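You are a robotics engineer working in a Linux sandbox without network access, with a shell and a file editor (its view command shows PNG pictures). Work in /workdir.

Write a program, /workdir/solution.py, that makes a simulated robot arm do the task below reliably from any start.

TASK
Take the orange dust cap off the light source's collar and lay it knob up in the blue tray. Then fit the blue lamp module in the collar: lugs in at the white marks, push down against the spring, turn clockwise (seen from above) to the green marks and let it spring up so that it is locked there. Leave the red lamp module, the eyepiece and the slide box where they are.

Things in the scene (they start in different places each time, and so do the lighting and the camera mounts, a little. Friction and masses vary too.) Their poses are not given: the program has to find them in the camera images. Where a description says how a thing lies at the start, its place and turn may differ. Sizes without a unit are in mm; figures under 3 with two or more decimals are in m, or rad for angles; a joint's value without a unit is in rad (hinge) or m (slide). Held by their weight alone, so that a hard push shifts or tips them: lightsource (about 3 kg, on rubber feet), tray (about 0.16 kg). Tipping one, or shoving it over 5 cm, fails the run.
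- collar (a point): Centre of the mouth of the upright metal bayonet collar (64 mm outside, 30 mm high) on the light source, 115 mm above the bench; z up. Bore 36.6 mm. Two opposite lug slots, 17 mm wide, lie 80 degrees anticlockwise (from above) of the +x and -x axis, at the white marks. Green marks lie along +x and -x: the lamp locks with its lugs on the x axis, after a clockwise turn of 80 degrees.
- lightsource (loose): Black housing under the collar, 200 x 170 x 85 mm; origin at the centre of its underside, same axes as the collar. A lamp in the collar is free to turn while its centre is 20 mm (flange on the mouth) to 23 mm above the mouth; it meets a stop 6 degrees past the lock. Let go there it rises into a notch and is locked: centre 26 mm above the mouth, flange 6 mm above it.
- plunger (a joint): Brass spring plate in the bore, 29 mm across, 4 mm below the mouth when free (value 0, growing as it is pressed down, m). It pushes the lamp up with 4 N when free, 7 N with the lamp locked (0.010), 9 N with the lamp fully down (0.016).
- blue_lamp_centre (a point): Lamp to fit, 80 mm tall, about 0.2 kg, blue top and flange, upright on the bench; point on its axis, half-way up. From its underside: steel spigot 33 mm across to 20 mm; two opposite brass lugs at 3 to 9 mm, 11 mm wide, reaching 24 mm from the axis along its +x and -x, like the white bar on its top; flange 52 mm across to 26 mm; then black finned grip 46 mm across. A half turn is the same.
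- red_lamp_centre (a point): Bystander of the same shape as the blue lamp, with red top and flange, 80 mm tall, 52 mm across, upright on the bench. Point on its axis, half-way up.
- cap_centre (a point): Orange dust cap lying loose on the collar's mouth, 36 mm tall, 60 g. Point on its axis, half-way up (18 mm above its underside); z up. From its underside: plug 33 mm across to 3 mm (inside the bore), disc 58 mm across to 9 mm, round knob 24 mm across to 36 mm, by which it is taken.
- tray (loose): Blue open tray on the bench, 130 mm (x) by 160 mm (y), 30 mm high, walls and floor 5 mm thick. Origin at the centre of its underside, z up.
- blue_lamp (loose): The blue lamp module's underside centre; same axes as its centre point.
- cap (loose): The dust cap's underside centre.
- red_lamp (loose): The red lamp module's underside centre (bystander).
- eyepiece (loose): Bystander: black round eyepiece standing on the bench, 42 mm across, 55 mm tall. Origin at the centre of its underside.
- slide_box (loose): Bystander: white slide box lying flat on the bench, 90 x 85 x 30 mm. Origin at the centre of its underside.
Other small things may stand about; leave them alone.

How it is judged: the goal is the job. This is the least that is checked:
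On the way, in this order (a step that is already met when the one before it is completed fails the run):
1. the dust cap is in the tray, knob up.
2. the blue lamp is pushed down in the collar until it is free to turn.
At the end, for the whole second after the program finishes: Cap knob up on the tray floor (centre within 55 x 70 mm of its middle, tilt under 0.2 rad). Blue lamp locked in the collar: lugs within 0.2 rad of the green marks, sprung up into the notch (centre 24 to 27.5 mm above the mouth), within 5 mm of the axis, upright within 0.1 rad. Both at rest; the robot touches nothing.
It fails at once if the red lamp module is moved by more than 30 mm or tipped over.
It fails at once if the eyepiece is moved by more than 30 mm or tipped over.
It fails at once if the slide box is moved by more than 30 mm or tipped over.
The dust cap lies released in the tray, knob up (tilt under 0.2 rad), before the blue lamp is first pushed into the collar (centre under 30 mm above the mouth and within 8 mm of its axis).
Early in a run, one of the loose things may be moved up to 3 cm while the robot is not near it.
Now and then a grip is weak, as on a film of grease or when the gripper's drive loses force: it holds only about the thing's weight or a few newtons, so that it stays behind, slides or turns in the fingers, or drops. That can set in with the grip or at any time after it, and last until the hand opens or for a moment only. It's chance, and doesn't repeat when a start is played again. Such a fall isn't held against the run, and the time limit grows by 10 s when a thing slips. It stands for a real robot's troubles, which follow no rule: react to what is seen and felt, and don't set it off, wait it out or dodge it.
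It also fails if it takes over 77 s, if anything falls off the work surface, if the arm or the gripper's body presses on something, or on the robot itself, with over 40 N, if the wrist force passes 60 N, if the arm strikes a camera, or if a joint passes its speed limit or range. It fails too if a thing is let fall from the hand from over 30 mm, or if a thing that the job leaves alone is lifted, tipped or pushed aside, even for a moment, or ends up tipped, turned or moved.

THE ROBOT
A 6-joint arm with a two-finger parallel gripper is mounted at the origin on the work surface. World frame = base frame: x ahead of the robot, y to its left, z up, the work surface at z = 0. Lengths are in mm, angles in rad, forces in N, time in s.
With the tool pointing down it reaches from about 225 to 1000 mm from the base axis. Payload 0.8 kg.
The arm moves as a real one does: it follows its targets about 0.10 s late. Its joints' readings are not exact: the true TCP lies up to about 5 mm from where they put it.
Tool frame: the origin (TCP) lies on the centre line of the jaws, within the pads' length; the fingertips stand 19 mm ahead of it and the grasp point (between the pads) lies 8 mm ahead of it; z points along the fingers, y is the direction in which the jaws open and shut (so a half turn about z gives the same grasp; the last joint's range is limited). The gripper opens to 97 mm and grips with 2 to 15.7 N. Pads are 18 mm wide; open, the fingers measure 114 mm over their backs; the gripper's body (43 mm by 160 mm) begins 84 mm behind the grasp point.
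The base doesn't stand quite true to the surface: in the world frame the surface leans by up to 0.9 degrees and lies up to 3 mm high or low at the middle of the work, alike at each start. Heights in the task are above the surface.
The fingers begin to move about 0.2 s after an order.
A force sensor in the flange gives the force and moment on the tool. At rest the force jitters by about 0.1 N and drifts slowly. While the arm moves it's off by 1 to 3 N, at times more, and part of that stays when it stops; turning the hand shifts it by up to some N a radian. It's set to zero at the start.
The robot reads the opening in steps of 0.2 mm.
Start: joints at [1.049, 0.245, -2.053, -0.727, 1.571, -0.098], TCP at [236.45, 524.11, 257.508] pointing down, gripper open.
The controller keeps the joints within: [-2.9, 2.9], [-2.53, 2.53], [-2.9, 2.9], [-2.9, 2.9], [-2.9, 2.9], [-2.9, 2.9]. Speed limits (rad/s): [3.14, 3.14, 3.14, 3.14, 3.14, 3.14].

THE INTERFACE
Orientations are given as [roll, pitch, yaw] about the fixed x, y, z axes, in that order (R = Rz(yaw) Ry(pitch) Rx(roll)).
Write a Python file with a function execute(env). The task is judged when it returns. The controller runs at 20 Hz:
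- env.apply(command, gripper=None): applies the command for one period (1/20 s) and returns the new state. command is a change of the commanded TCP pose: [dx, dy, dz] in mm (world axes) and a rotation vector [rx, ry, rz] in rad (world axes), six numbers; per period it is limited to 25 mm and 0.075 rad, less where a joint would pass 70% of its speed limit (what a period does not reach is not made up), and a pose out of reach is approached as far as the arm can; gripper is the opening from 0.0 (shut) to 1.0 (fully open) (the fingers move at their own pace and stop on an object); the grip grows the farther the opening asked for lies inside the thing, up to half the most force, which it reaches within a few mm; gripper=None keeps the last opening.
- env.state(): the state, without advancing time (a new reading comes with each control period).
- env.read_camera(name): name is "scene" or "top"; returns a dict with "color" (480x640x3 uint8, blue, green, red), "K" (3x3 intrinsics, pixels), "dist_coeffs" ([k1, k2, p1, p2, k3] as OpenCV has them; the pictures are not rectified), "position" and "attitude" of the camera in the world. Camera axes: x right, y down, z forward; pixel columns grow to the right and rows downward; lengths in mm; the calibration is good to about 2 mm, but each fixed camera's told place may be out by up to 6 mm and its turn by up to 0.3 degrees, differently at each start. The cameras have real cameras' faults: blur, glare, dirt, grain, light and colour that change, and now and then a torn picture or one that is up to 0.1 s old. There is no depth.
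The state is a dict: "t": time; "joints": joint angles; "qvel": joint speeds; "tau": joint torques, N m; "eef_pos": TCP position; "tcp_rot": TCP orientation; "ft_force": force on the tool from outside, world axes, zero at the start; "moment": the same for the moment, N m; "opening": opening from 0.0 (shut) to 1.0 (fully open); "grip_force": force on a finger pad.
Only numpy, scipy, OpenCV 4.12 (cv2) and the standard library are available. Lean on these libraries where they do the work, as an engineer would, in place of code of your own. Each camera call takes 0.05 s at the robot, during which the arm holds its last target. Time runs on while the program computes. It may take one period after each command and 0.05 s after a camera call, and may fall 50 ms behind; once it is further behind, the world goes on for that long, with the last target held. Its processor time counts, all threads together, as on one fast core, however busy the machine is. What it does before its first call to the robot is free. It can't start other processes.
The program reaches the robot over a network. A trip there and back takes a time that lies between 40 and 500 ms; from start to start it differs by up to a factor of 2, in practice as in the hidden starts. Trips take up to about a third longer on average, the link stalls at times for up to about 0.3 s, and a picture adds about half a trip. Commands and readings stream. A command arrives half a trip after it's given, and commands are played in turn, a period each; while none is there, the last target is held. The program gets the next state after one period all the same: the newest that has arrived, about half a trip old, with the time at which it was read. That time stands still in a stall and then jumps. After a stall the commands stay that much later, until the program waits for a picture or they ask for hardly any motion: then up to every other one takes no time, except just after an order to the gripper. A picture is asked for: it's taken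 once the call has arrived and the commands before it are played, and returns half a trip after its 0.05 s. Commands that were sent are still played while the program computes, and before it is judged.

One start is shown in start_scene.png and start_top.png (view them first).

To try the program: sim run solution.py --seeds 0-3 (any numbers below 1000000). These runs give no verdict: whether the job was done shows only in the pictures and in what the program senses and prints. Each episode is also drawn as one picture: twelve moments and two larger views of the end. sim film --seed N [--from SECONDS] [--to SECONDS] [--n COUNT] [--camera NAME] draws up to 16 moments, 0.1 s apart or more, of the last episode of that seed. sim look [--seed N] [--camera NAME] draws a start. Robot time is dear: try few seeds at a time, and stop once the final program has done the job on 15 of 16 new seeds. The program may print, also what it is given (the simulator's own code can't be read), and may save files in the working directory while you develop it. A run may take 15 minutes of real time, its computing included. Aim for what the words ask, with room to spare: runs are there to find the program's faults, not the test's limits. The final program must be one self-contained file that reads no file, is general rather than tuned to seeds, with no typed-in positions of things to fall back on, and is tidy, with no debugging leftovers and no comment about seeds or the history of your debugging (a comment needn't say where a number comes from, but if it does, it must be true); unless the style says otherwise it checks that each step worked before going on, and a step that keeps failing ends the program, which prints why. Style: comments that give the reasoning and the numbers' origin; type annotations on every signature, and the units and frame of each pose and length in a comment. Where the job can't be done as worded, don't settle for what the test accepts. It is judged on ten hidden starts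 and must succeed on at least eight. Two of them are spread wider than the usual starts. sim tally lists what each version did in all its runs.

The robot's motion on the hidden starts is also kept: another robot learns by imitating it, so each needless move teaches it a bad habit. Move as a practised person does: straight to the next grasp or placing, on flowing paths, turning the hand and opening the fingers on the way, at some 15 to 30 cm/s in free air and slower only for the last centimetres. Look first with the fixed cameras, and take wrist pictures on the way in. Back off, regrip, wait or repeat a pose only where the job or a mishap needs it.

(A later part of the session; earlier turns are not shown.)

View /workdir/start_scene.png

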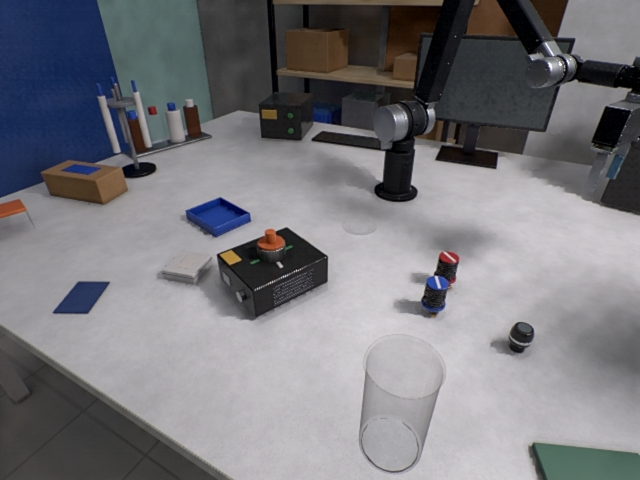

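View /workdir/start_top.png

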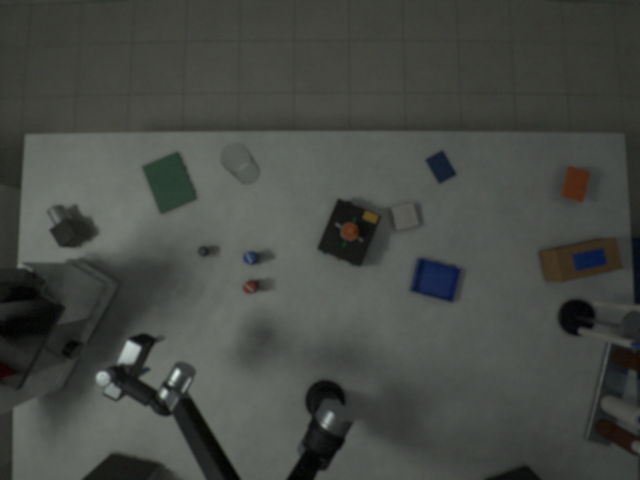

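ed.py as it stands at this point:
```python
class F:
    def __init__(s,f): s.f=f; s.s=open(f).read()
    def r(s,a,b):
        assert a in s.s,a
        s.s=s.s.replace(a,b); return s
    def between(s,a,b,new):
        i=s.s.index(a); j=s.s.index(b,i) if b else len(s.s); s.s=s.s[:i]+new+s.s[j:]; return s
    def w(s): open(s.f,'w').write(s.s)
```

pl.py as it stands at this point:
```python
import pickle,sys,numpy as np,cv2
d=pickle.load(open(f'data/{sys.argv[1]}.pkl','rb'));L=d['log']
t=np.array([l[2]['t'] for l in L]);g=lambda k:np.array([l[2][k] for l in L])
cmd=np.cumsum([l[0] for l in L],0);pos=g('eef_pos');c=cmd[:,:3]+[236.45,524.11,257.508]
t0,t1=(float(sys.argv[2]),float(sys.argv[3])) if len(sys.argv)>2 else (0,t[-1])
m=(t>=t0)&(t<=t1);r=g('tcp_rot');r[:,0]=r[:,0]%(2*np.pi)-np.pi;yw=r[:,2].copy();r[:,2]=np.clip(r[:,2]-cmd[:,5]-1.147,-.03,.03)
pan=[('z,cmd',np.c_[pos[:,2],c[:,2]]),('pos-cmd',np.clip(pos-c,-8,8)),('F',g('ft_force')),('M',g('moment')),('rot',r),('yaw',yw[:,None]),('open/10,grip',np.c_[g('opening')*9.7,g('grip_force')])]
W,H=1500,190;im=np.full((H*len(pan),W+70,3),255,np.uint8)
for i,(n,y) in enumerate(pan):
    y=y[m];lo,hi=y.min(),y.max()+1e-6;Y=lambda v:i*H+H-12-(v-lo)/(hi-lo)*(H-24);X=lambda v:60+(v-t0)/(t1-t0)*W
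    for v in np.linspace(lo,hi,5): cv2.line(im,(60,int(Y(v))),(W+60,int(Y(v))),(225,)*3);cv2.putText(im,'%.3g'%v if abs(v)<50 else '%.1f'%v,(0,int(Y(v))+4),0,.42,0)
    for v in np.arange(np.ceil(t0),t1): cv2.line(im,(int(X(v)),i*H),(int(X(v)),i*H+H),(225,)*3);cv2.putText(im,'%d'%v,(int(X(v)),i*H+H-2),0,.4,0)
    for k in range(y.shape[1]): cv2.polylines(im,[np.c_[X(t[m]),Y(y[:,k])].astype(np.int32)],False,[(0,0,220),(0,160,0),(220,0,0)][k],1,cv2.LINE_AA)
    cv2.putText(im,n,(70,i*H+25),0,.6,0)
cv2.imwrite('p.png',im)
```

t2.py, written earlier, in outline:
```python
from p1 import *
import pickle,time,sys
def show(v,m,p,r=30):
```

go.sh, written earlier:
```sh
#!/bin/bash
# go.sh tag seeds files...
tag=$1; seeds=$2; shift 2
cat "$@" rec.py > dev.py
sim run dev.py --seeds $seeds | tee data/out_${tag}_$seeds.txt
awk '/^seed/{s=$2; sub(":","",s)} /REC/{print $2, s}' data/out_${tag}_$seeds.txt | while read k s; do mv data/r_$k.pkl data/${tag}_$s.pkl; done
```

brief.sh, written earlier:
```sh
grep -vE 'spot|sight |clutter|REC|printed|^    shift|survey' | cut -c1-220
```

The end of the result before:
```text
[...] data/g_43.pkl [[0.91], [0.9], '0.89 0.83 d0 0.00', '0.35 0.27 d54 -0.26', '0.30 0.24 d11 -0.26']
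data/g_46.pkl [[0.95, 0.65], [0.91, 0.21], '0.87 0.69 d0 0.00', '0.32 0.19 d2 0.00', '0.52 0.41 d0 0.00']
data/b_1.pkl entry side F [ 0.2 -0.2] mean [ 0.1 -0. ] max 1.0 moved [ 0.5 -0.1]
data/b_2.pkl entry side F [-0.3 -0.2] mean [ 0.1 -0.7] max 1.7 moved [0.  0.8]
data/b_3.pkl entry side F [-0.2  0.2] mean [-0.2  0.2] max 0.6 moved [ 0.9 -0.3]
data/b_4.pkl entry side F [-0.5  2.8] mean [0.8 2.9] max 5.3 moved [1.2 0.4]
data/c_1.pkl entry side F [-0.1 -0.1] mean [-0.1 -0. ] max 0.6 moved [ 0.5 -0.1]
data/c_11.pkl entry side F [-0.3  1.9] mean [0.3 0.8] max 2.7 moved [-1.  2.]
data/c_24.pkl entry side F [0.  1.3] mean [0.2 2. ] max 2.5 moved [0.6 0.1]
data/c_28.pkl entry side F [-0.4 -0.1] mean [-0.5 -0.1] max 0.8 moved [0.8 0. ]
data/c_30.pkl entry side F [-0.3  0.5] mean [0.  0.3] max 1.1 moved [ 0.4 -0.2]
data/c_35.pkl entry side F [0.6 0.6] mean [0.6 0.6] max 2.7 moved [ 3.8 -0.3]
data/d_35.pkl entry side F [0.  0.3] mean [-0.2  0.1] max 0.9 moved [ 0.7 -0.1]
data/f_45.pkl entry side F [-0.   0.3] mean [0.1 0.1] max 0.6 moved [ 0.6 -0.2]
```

```bash
cd /workdir; cp p1_old.py p1.py; python3 - <<'E'
from ed import F
f=F('p3.py')
f.r("UPRIGHT = 0.68  # least score of a thing that stands; upright ones scored 0.75 or more in trials\n",
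"""# Least scores in the scene picture. In trials an upright cap scored 0.75 or more; an upright lamp
# about 0.85, or 0.5 in front of the tray, and a lying one under 0.35.
CAP_UPRIGHT, LAMP_UPRIGHT = 0.62, 0.4
""")
f.r("guess: Pose, least: float) -> Pose | None:","guess: Pose) -> Pose | None:").r("guess, 35, least, HALF","guess, 35, LAMP_UPRIGHT, HALF").r("sight_lamp(self.lamp, 0.5)","sight_lamp(self.lamp)").r("sight_lamp(self.lamp, UPRIGHT)","sight_lamp(self.lamp)")
f.r("self.cap, 8, UPRIGHT","self.cap, 8, CAP_UPRIGHT").r("score > UPRIGHT","score > least")
f.r("def find_standing(self, model: Model, height","def find_standing(self, model: Model, least: float, height").r("The arguments are those of spot.","least is the score that it needs in the scene picture; the rest is as for spot.")
f.r("find_standing(CAP, ","find_standing(CAP, CAP_UPRIGHT, ").r("find_standing(LAMP, ","find_standing(LAMP, LAMP_UPRIGHT, ")
f.r("""        for _ in range(TRIES):
            self.sight_hand()""","""        for _ in range(2):
            self.sight_hand(loaded=True)""").r("expected, 35, 0.4, HALF","expected, 35, LAMP_UPRIGHT, HALF")
f.r("""        else:
            lamp = expected""","""        else:  # the jaws say that it is there, so go by the hand alone
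            lamp = expected""")
f.r("        # Between the fingers the bar","""        jaws = np.append(about_z(hand[3])[:, 1], 0)
        lamp = lamp - jaws * np.clip(jaws @ (lamp - expected), -2, 2)  # the jaws have centred it
        # Between the fingers the bar""")
f.w()
E
cat > build.sh <<'E'
cat p1.py p2.py p3.py | grep -v '#D$' > solution.py
E
./go.sh h 46,12,27,42 p1.py p2.py p3.py f0.py | grep -vE 'spot|clutter|REC|printed|shift|housing|top|tray'; echo "FAULT=(46,30,37,3)" > f.py; ./go.sh g 43,47 p1.py p2.py p3.py f.py | bash brief.sh | grep -v lying.\\[
```

```text
seed 46: ran (24.17 s, 0.34 s of it while the program computed)
  peaks (forces smoothed over 0.04 s; joint_speed as a share of its limit): {'wrist_N': 17.38, 'joint_speed': 0.42}
    survey [ 663.35 -160.81    0.      6.37] [ 375.79 -340.36    0.      2.94] [560.28 260.43   0.     2.93] [7.36 7.09 0.   0.01]
      sight hand 0.6
      sight cap 0.88
    floor 8.3333 [ 1.13 -0.27  0.06  0.  ] [-0.61  2.9  11.32 -0.01]
    cap check 0.93 [0.04 3.76 5.   0.  ]
      sight hand 0.65
      sight lamp 0.88
    lamp [559.53 278.61   0.     2.88] [ 1.05  5.14  0.   -0.03]
      sight hand 0.58
      sight held 0.63
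    held [ 0.48  1.59 -0.  ] -0.016682843260900748
    aim [ -0.59   0.01 -15.     0.  ]
    SEAT 19.0083 [-3.1   2.63 16.7  -0.02] [  1.57  -1.8  -19.45]
    turned 20.5083 [ 1.25  1.48 15.86  0.08] [ 2.26 -1.23 95.49 -6.32]
    ROSE 5.847672222040188
      sight lamp 0.51
    FINAL 22.7917 [-1.01  1.04  0.9  -0.02]
seed 12: ran (43.27 s, 0.69 s of it while the program computed)
  peaks (forces smoothed over 0.04 s; joint_speed as a share of its limit): {'wrist_N': 17.41, 'joint_speed': 0.42}
    survey [608.6  -57.99   0.     6.02] [ 436.1  -311.99    0.      0.13] [452.86 223.75   0.    -1.1 ] [8.75 3.6  0.   0.01]
      sight hand 0.66
      sight cap 0.81
    floor 7.8667 [ 0.73 -0.87  0.57 -0.  ] [-0.04  2.12  8.53 -0.04]
    cap check 0.91 [ 0. -0.  5.  0.]
      sight hand 0.55
      sight lamp 0.88
    lamp [456.77 221.38   0.    -1.22] [ 2.67  3.54  0.   -0.  ]
      sight hand 0.6
      sight held 0.79
    held [2.04 0.76 0.  ] 0.01918845815796133
    aim [ -1.19  -1.01 -15.    -0.01]
    SEAT 16.7833 [-1.7   4.98  7.4  -0.04] [ 3.09 -1.11 -4.74]
      sight hand 0.59
      sight held 0.68
    held [-0.76  1.26  0.  ] 0.14435838656208277
    aim [  4.2    2.99 -10.26  -0.08]
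    SEAT 18.8 [-3.    1.85 16.01 -0.01] [ 4.68 -3.27 -1.13]
      sight hand 0.6
      sight held 0.7
    held [-0.31  2.04  0.  ] -0.04371458011725293
    aim [ -4.47  -3.07 -13.87  -0.11]
    SEAT 20.85 [-5.65  3.17 17.46 -0.01] [ 2.26 -1.39 -6.42]
    floor 24.5 [ 1.02  0.86 -1.91  0.  ] [-0.65  0.59  8.06 -0.03]
    At 24.5 s: the blue lamp would not go in as it was held.
      sight lamp 0.89
    cap check 0.91 [-0. -0.  5.  0.]
      sight hand 0.57
      sight lamp 0.88
    lamp [461.57 222.29   0.    -2.15] [-0.94  1.66  0.    0.  ]
      sight hand 0.6
      sight held 0.78
    held [3.37 0.72 0.  ] 0.014523592530975682
    aim [ -1.73  -1.87 -15.    -0.01]
    SEAT 32.8833 [-2.75  7.62 14.5  -0.03] [ 3.28 -0.87 -3.99]
      sight hand 0.6
      sight held 0.7
    held [1.   2.03 0.  ] 0.03576781094028214
    aim [  2.97   2.51 -11.01   0.05]
    SEAT 34.9167 [-2.49  0.95 15.85  0.  ] [ 4.32 -3.46 -1.42]
      sight hand 0.59
      sight held 0.73
    held [0.74 1.84 0.  ] 0.04069638879531645
    aim [ -3.41  -2.29 -13.58  -0.13]
    SEAT 38.025 [-2.52  4.96 15.54 -0.01] [  2.45  -0.89 -21.41]
    turned 39.5167 [ 1.63  1.87 12.84  0.16] [-0.65  0.39 93.42 -9.46]
    ROSE 6.332810377924176
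      sight lamp 0.8
    FINAL 41.8833 [-0.97  1.38  0.15 -0.07]
seed 27: ran (27.52 s, 0.42 s of it while the program computed)
  peaks (forces smoothed over 0.04 s; joint_speed as a share of its limit): {'wrist_N': 14.24, 'joint_speed': 0.42}
    survey [679.52 -92.36   0.     6.14] [ 503.81 -350.95    0.      0.12] [447.57 249.21   0.    -1.55] [ 6.05 13.84  0.   -0.  ]
      sight hand 0.49
      sight cap 0.86
    floor 8.0833 [ 0.6   0.1   0.75 -0.  ] [-0.73  0.77  2.52 -0.01]
    cap check 0.93 [-3.78 -0.03  5.    0.  ]
      sight hand 0.58
      sight lamp 0.87
    lamp [449.95 257.96   0.    -1.62] [ 7.06  4.57  0.   -0.02]
      sight hand 0.44
      sight held 0.73
    held [-2.33  1.22  0.  ] -0.04606391615453975
    aim [  0.94   0.33 -15.     0.02]
    SEAT 17.6917 [-1.47  3.47  6.77 -0.04] [ 2.3  -1.9  -4.37]
      sight hand 0.42
      sight held 0.69
    held [-1.88  1.49  0.  ] -0.053614658621519595
    aim [  2.47   2.86 -10.63   0.07]
    SEAT 19.6417 [-3.71  0.52 16.19 -0.04] [ 3.71 -3.88 -0.59]
      sight hand 0.43
      sight held 0.65
    held [-2.73  1.2   0.  ] -0.028875807649987983
    aim [ -3.73  -2.89 -14.41  -0.11]
    SEAT 22.375 [ 0.37  0.98 11.65 -0.02] [  2.15  -1.76 -19.28]
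    turned 23.775 [-1.4  -0.84 10.93 -0.02] [ 1.97 -0.93 94.61 -9.46]
    ROSE 4.950554175143083
      sight lamp 0.73
    FINAL 26.15 [-0.34  0.4  -0.11 -0.05]
seed 42: ran (22.62 s, 0.28 s of it while the program computed)
  peaks (forces smoothed over 0.04 s; joint_speed as a share of its limit): {'wrist_N': 17.24, 'joint_speed': 0.45}
    survey [592.57 -84.9    0.     6.44] [ 402.7  -222.12    0.      0.21] [625.95 230.98   0.     0.55] [2.05 1.77 0.   0.  ]
      sight hand 0.51
      sight cap 0.87
    floor 7.9667 [ 0.28  0.35 -5.28 -0.  ] [-2.09  1.88  7.85 -0.03]
    cap check 0.95 [  3.92 -11.17   5.     0.  ]
      sight hand 0.55
      sight lamp 0.87
    lamp [630.18 233.11   0.     0.49] [ 3.84  0.57  0.   -0.04]
      sight hand 0.48
      sight held 0.61
    held [0.58 0.47 0.  ] -0.04614484298135957
    aim [ -0.33   0.19 -15.     0.01]
    SEAT 17.6167 [-3.65  1.13 17.67 -0.01] [  1.68  -1.4  -19.85]
    turned 19.175 [-0.19 -0.25 15.22  0.02] [ 1.27 -1.16 95.06 -6.32]
    ROSE 5.716010658663919
      sight lamp 0.66
    FINAL 21.2917 [-1.16  1.69  1.75 -0.02]
seed 12 drawn, picture: /workdir/pics/film_35_12.png
seed 27 drawn, picture: /workdir/pics/film_35_27.png
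seed 42 drawn, picture: /workdir/pics/film_35_42.png
seed 46 drawn, picture: /workdir/pics/film_35_46.png
4 run
seed 43: ran (55.89 s, 0.43 s of it while the program computed)
  peaks (forces smoothed over 0.04 s; joint_speed as a share of its limit): {'wrist_N': 8.59, 'joint_speed': 0.41}
    housing [ 5.54 -2.66  0.    0.01]
    tray 0.89 [  4.03 -22.3    0.     0.  ]
    floor 7.7917 [ 1.31 -0.31  1.38 -0.  ] [ 0.02  1.68  7.8  -0.02]
    toplamp 0.93 [ 7.49 -3.55  0.    0.  ]
    tray 0.7 [0. 0. 0. 0.]
    cap check 0.93 [0. 0. 5. 0.]
    lamp [594.13 246.21   0.    -0.14] [-0.26  2.04  0.   -0.06]
    At 15.3 s: the blue lamp slipped out of the fingers.
    standing [(array([519.4 ,  85.53,  85.  ,   0.22]), 0.20727010071277618), (array([498.65,  76.81, 115.  ,  -0.31]), 0.11538916826248169)]
    stood [ 1.29  0.17 -4.3   0.03] [ 0.2   0.52 -2.29 -0.7   0.45 -0.99]
    lamp [453.38 -37.14  85.     1.55] [-21.43 -10.32   0.    -0.01]
    REGRIP 37.79845691797846 6.448163939639926
    At 37.3 s: the jaws got no firm hold of the blue lamp.
    lamp [439.17 -44.28  85.     1.55] [-14.63  -7.14   0.    -0.  ]
    REGRIP 33.96105012427506 0.0
    At 43.2 s: the jaws got no firm hold of the blue lamp.
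    lamp [428.11 -49.58  85.     1.57] [-11.03  -5.28   0.    -0.  ]
    REGRIP 33.96105012427506 0.0
    At 48.8 s: the jaws got no firm hold of the blue lamp.
    lamp [418.77 -54.13  85.     1.55] [-8.99 -4.38  0.    0.  ]
    REGRIP 33.96105012427506 0.0
    At 54.5 s: the jaws got no firm hold of the blue lamp.
    Stopped: too many mishaps.
seed 47: ran (29.29 s, 0.38 s of it while the program computed)
  peaks (forces smoothed over 0.04 s; joint_speed as a share of its limit): {'wrist_N': 16.26, 'joint_speed': 0.42}
    housing [-3.74 -8.31  0.   -0.  ]
    tray 0.86 [-0.21 -7.44  0.    0.  ]
    floor 7.0083 [ 1.12 -0.71  0.67 -0.  ] [-0.43  1.64  7.03 -0.02]
    toplamp 0.93 [-18.37   7.88   0.     0.  ]
    tray 0.65 [0. 0. 0. 0.]
    cap check 0.95 [0. 0. 5. 0.]
    lamp [350.6  349.74   0.     1.65] [4.08 3.12 0.   0.02]
    At 14.3 s: the blue lamp slipped out of the fingers.
    standing [(array([447.48, 231.17,   0.  ,   4.43]), 0.8311855792999268), (array([459.15, 217.92,  85.  ,   4.69]), 0.028484303504228592), (array([460.07, 213.72, 115.  ,   5.74]), 0.11802950501441956)]
    tray 0.65 [0. 0. 0. 0.]
    cap check 0.95 [0. 0. 5. 0.]
    lamp [445.17 228.     0.     4.51] [-2.31 -3.17  0.    0.08]
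    housing [0.82 1.19 0.   0.  ]
    held [ 1.52  0.63 -0.  ] -0.01432979846329907
    aim [ -0.54   0.62 -15.     0.01]
    SEAT 23.9083 [-2.54  0.1  16.46  0.01] [  2.12  -1.22 -19.57]
    turned 25.4083 [ 1.48  0.92 15.29 -0.09] [ 0.13 -0.26 94.72 -3.18]
    ROSE 6.534615103721563
    FINAL 27.925 [-0.59  1.18  0.79 -0.06]
    Done: the cap is in the tray and the lamp is locked.
seed 43 drawn, picture: /workdir/pics/film_37_43.png
seed 47 drawn, picture: /workdir/pics/film_37_47.png
2 run
```

```bash
cd /workdir; python3 pl.py h_12 14.5 21; cat > t11.py <<'E'
from t2 import *
for f,js in (('h_12',(3,4,5,8)),('h_27',(2,3,4,5)),('g_43',(6,7,8,9))):
  S=[i for i in pickle.load(open(f'data/{f}.pkl','rb'))['im'] if i[0]=='scene']
  for j in js:
    n,c,s,k=S[j];v=View(c,.5);g=np.append((s['eef_pos']-BENCH_ORIGIN)@BENCH_AXES,s['tcp_rot'][2])
    show(v,Model(0,0,[box((-1,1),(-1,1),(-45 if s['opening']<.5 else -100,))]),g,40)
cv2.imwrite('a.png',np.vstack([np.hstack(ims[i:i+4]) for i in range(0,len(ims),4)]))
np.set_printoptions(precision=2)
for f in ('h_12','h_27'):
  d=pickle.load(open(f'data/{f}.pkl','rb'));L=d['log'];k=[i[3] for i in d['im'] if i[0]=='scene'][3];C=np.cumsum([l[0][:3] for l in L],0)+d['im'][0][2]['eef_pos']
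  for i in range(k-4,k+30,2):
    s=L[i][2];print(round(s['t'],2),C[i],s['eef_pos'],s['ft_force']-L[k][2]['ft_force'],s['moment']-L[k][2]['moment'])
E
python3 t11.py
```

View /workdir/a.png

View /workdir/p.png

```text
15.27 [612.01 -65.82 183.84] [610.65 -63.22 186.47] [-0.09 -1.16 -0.36] [ 0.04 -0.02  0.02]
15.37 [612.01 -65.82 183.84] [611.52 -63.93 184.45] [ 0.1  -0.71 -0.6 ] [ 0.03 -0.    0.  ]
15.68 [611.99 -65.84 183.71] [611.86 -65.07 184.46] [0. 0. 0.] [0. 0. 0.]
15.78 [611.71 -66.05 181.91] [611.9  -65.22 184.49] [-0.35  0.32 -0.32] [ 0.01 -0.01  0.01]
15.88 [611.13 -66.47 177.63] [612.38 -65.53 184.28] [-0.6  -0.36 -0.57] [ 0.   -0.02  0.02]
15.98 [610.74 -66.74 173.67] [613.61 -66.22 182.4 ] [-0.11 -0.02  0.03] [ 0.02 -0.    0.02]
16.08 [610.68 -66.77 172.09] [614.49 -66.9  178.94] [ 0.2  -0.22  0.81] [ 0.04 -0.02  0.01]
16.18 [610.67 -66.76 171.85] [612.9  -66.79 174.71] [ 0.4  -0.15 -0.31] [ 0.02  0.02 -0.01]
16.28 [610.64 -66.75 169.05] [611.92 -66.6  173.1 ] [ 0.69 -0.86  0.05] [ 0.05  0.05 -0.02]
16.38 [610.6  -66.73 166.25] [611.86 -66.58 171.96] [ 0.59 -0.76  0.59] [0.06 0.01 0.  ]
16.48 [610.57 -66.72 163.45] [611.41 -66.5  168.93] [ 0.16 -0.03 -0.54] [ 0.01 -0.    0.01]
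16.58 [610.56 -66.66 160.65] [612.1  -66.4  166.76] [0.93 2.26 0.9 ] [ 0.57 -0.14 -0.01]
16.68 [610.51 -66.21 158.62] [613.16 -65.92 165.45] [-1.92  5.89 13.73] [ 1.44  0.64 -0.04]
16.78 [610.41 -65.87 163.46] [613.74 -65.85 164.07] [-0.32  4.94  7.24] [ 1.16  0.39 -0.05]
16.88 [610.42 -65.91 164.15] [612.57 -66.15 162.15] [1.95 1.67 5.01] [ 0.53 -0.44  0.  ]
16.98 [610.5  -66.12 167.64] [611.19 -66.15 161.14] [2.95 1.11 5.15] [ 0.4  -0.63  0.01]
17.08 [610.64 -66.47 173.51] [609.77 -66.26 162.23] [ 3.56 -0.46  2.85] [ 0.11 -0.7   0.  ]
16.15 [679.06 -91.27 182.88] [677.14 -87.73 184.65] [ 0.51 -0.64 -0.2 ] [-0.01 -0.01  0.  ]
16.25 [679.06 -91.27 182.88] [677.76 -88.68 182.89] [ 0.51 -0.47 -0.5 ] [-0.01 -0.01  0.01]
16.6 [679.08 -91.27 182.75] [679.12 -90.63 183.96] [0. 0. 0.] [0. 0. 0.]
16.69 [679.26 -91.18 180.93] [679.23 -90.77 184.02] [ 0.27 -0.44  0.34] [-0.01  0.01 -0.  ]
16.8 [679.63 -91.01 176.62] [679.66 -90.88 182.72] [0.48 0.21 0.35] [ 0.01 -0.    0.  ]
16.89 [679.84 -90.9  172.67] [680.58 -91.09 180.05] [0.64 0.11 0.71] [-0.   -0.01  0.  ]
17.0 [679.86 -90.87 171.1 ] [681.73 -91.33 175.93] [ 1.4   0.09 -0.01] [ 0.01 -0.04  0.  ]
17.1 [679.86 -90.87 170.87] [682.33 -91.47 173.79] [ 0.5  -0.38  0.55] [-0.   -0.02 -0.  ]
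17.2 [679.82 -90.86 168.07] [682.58 -91.53 173.55] [1.03 0.04 1.53] [ 0.01 -0.03  0.  ]
17.3 [679.78 -90.84 165.27] [681.91 -91.37 171.58] [0.79 0.93 0.79] [ 0.02 -0.02  0.  ]
17.4 [679.75 -90.83 162.47] [680.88 -91.15 167.97] [ 0.99 -0.78  0.7 ] [-0.01 -0.02 -0.  ]
17.5 [679.75 -90.79 159.67] [681.22 -91.01 165.55] [2.09 1.99 4.52] [ 0.32 -0.21 -0.03]
17.6 [679.71 -90.57 157.46] [682.27 -90.9  164.62] [-1.77  4.99 12.11] [ 1.03  0.72 -0.05]
17.69 [679.58 -90.31 162.71] [682.74 -90.81 163.47] [-1.1   3.86  6.47] [ 0.79  0.35 -0.03]
17.8 [679.6  -90.34 163.4 ] [681.79 -90.89 161.55] [2.64 1.45 5.91] [ 0.31 -0.45 -0.  ]
17.9 [679.68 -90.47 166.89] [680.51 -90.76 160.59] [3.3  1.61 5.37] [ 0.26 -0.61 -0.  ]
17.99 [679.82 -90.7  172.79] [679.3  -90.88 161.3 ] [4.56 0.38 2.92] [-0.01 -0.82  0.  ]
```

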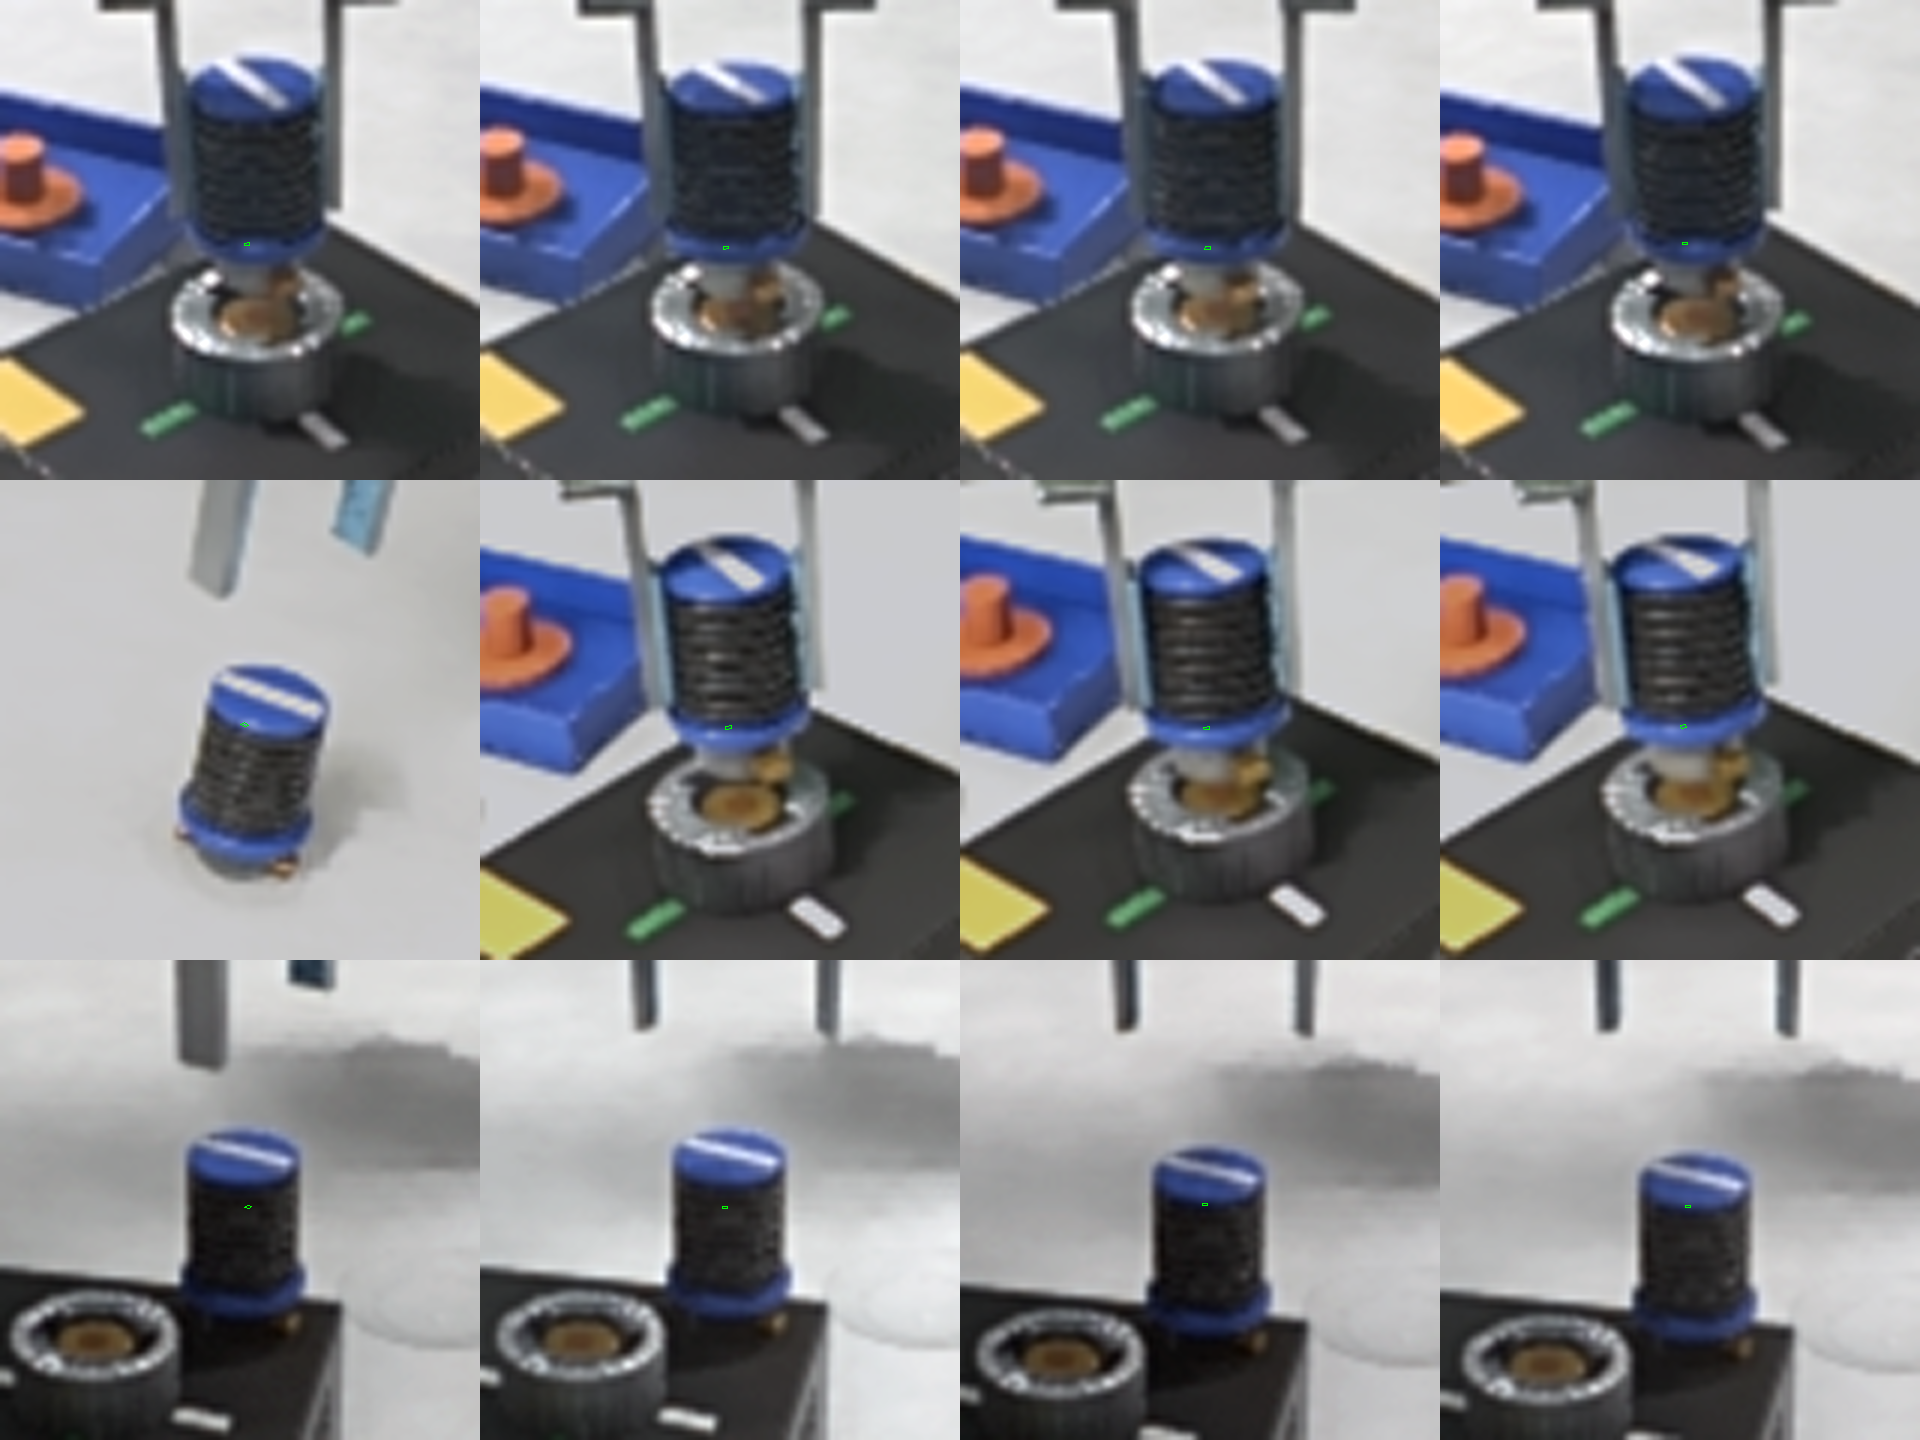

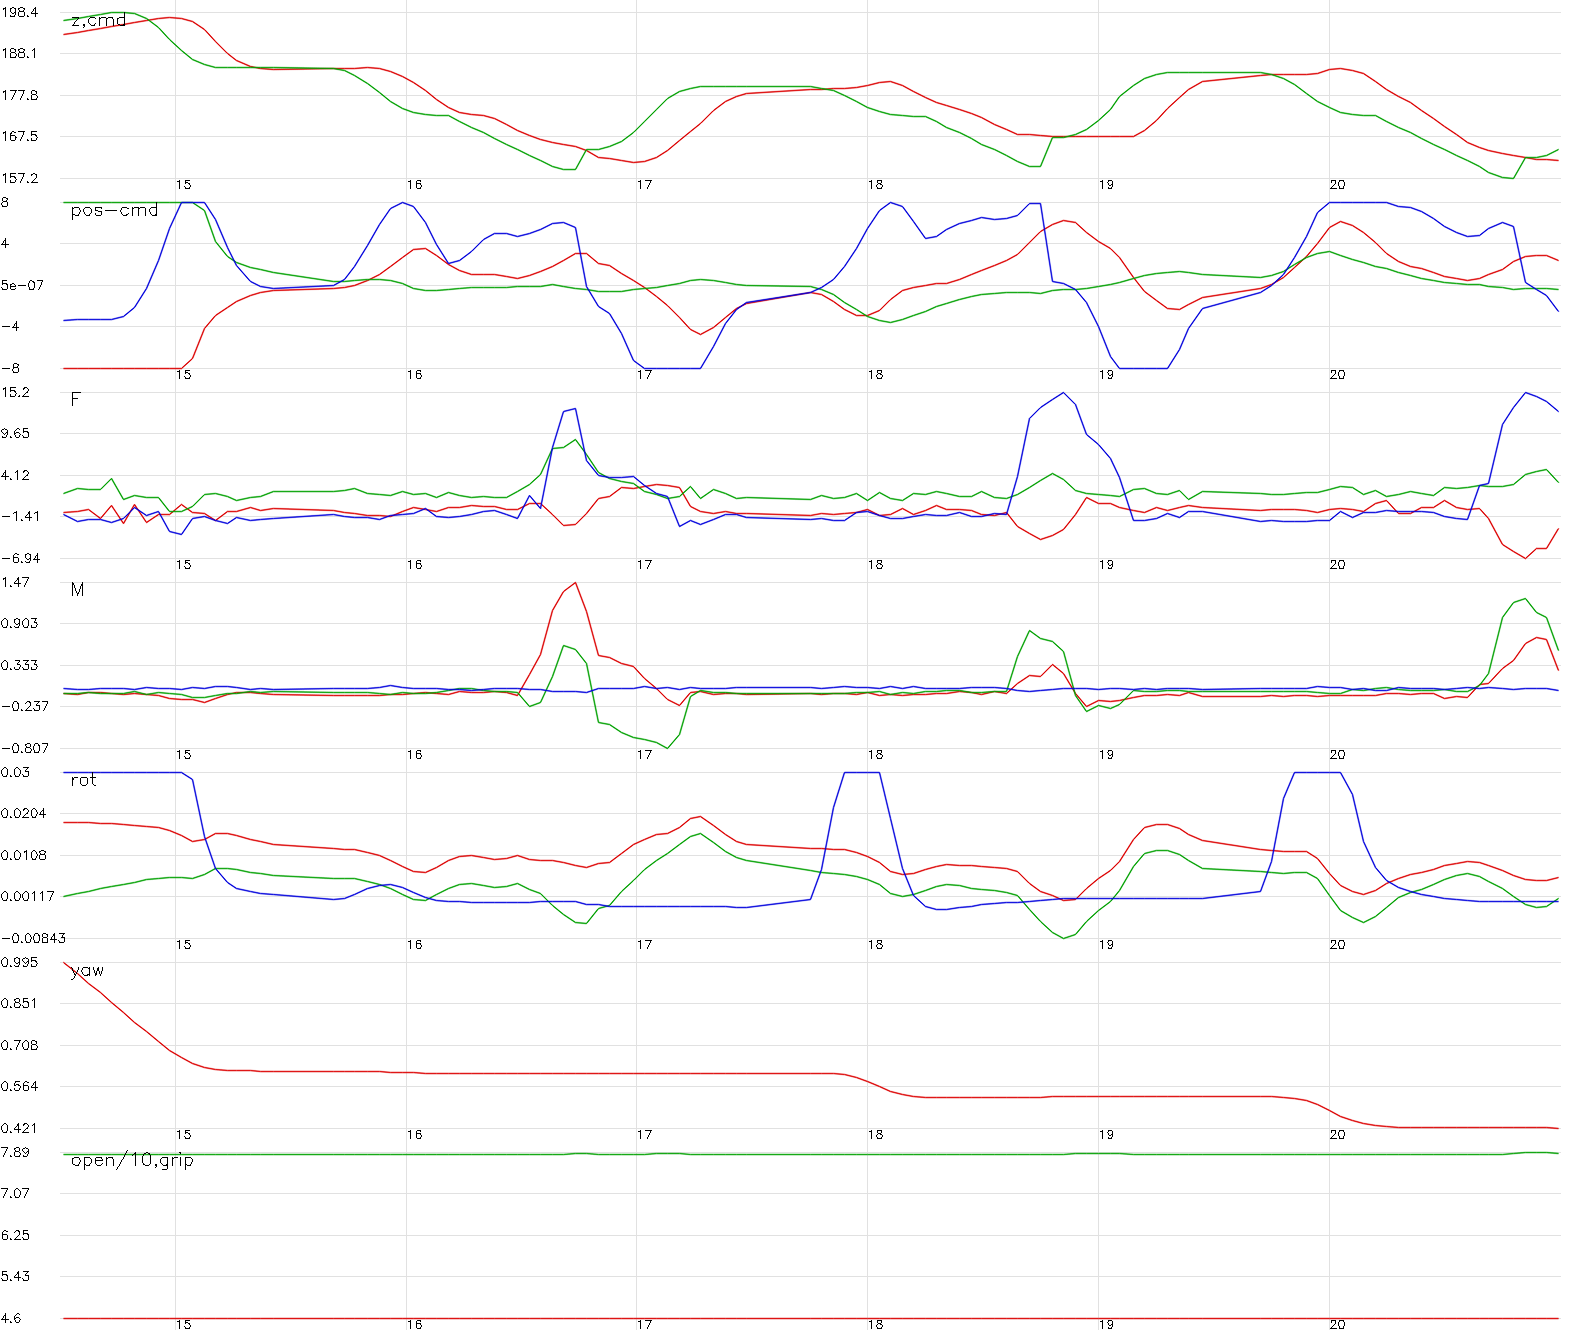

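```bash
cd /workdir; sed -n '/seed 43/,/seed 47/p' data/out_g_43,47.txt | grep -E 'shift|hand'; cat > t12.py <<'E'
from t2 import *
for f,js in (('g_43',(7,8,9)),('c_30',(7,))):
  S=[i for i in pickle.load(open(f'data/{f}.pkl','rb'))['im'] if i[0]=='scene']
  for j in js:
    n,c,s,k=S[j];v=View(c,.5);g=np.append((s['eef_pos']-BENCH_ORIGIN)@BENCH_AXES,s['tcp_rot'][2]);print(g)
    loc('h',v,hand_model(s['opening']*97,False),g,16,tn=False,r=60)
cv2.imwrite('a.png',np.hstack(ims))
E
python3 t12.py
cat > probe2.py <<'E'
FAULT=None
def _seat(self):
    arm=self.arm; aim=self.aim_lamp(); tare=arm.load
    c=aim+[-1.2,.6,0,0]
    arm.move((c+up(3),SLOW),(c-up(8),14)); arm.hold(.2); c=arm.target; out=[]
    for ax in (0,1):
        e=np.eye(4)[ax]; r=[]
        for sg in (1,-1):
            for i in range(50):
                arm.step(arm.target+sg*e*.35)
                if (arm.load-tare)[ax]*sg<-3: break
            s=arm.state; b=(s['eef_pos']+Rotation.from_euler('xyz',s['tcp_rot']).apply([0,0,43])-BENCH_ORIGIN)@BENCH_AXES
            r.append(b[ax]-aim[ax])
        c=c.copy(); c[ax]=aim[ax]+np.mean(r); arm.move((c,40)); out+=[np.mean(r),r[0]-r[1]]
    print("BORE x,w,y,w",np.array(out),arm.pose[2]-aim[2],self.housing)
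    raise Failure("probe")
Job.seat_lamp=_seat
E
./go.sh k 12,27,4,24,1,35 p1.py p2.py p3.py probe2.py | grep -E 'BORE|held \['
```

View /workdir/a.png

```text
      sight hand 0.76
    shift 3.4583 [ 0.4  -3.24  0.92]
      sight hand 0.58
    shift 11.7917 [ 0.87 -2.43 -0.15]
      sight hand 0.43
    shift 19.3583 [ 0.93 -2.95  0.14]
      sight hand 0.51
    shift 34.5417 [-2.1  -4.2  10.35]
      sight hand 0.5
    shift 39.6083 [-4.17 -5.14 17.34]
      sight hand 0.48
    shift 45.4083 [-5.77 -5.78 22.57]
      sight hand 0.43
    shift 51.1833 [-7.05 -6.36 26.84]
[473.165 -25.801 239.811   0.412]
h [504.672  -7.27  239.811   0.412] 0.52 [-3.831 -1.621  0.     0.   ] 6 32 ms
[452.3   -36.455 237.239   0.412]
h [490.302 -15.29  237.239   0.412] 0.47 [1.231 0.229 0.    0.   ] 2 20 ms
[453.977 -36.804 239.771   0.407]
h [455.711 -32.78  239.771   0.407] 0.45 [-2.794 -0.85   0.     0.   ] 2 25 ms
[ 490.776 -102.515  252.683   -0.312]
h [494.507 -93.752 252.683  -0.312] 0.37 [0.531 1.484 0.    0.   ] 2 21 ms
    held [ 2.34  0.83 -0.  ] 0.028149299112881332
    BORE x,w,y,w [0.99 3.14 2.53 3.61] -7.344330877099878 [610.36 -64.61   0.     6.03]
    held [-2.4   1.18  0.  ] -0.051999573341702465
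    BORE x,w,y,w [2.74 3.43 2.23 3.55] -7.302494517612132 [676.06 -91.6    0.     6.15]
    held [3.15 1.68 0.  ] -0.007669908411668258
    BORE x,w,y,w [3.3  3.58 1.64 4.06] -7.127547775133337 [718.31  -2.65   0.     5.95]
    held [1.12 0.89 0.  ] 0.016724340465432253
    BORE x,w,y,w [1.93 3.19 1.75 3.66] -7.367866595868946 [608.46 -89.1    0.     6.3 ]
    held [1.17 0.31 0.  ] 0.007501037682274614
    BORE x,w,y,w [2.72 4.9  0.69 3.49] -7.790732803846623 [597.91 152.61   0.     6.65]
    held [ 2.21  0.34 -0.  ] 0.046515756243030504
    BORE x,w,y,w [2.26 4.42 1.39 3.61] -7.196066048399018 [462.75  35.39   0.     6.64]
```

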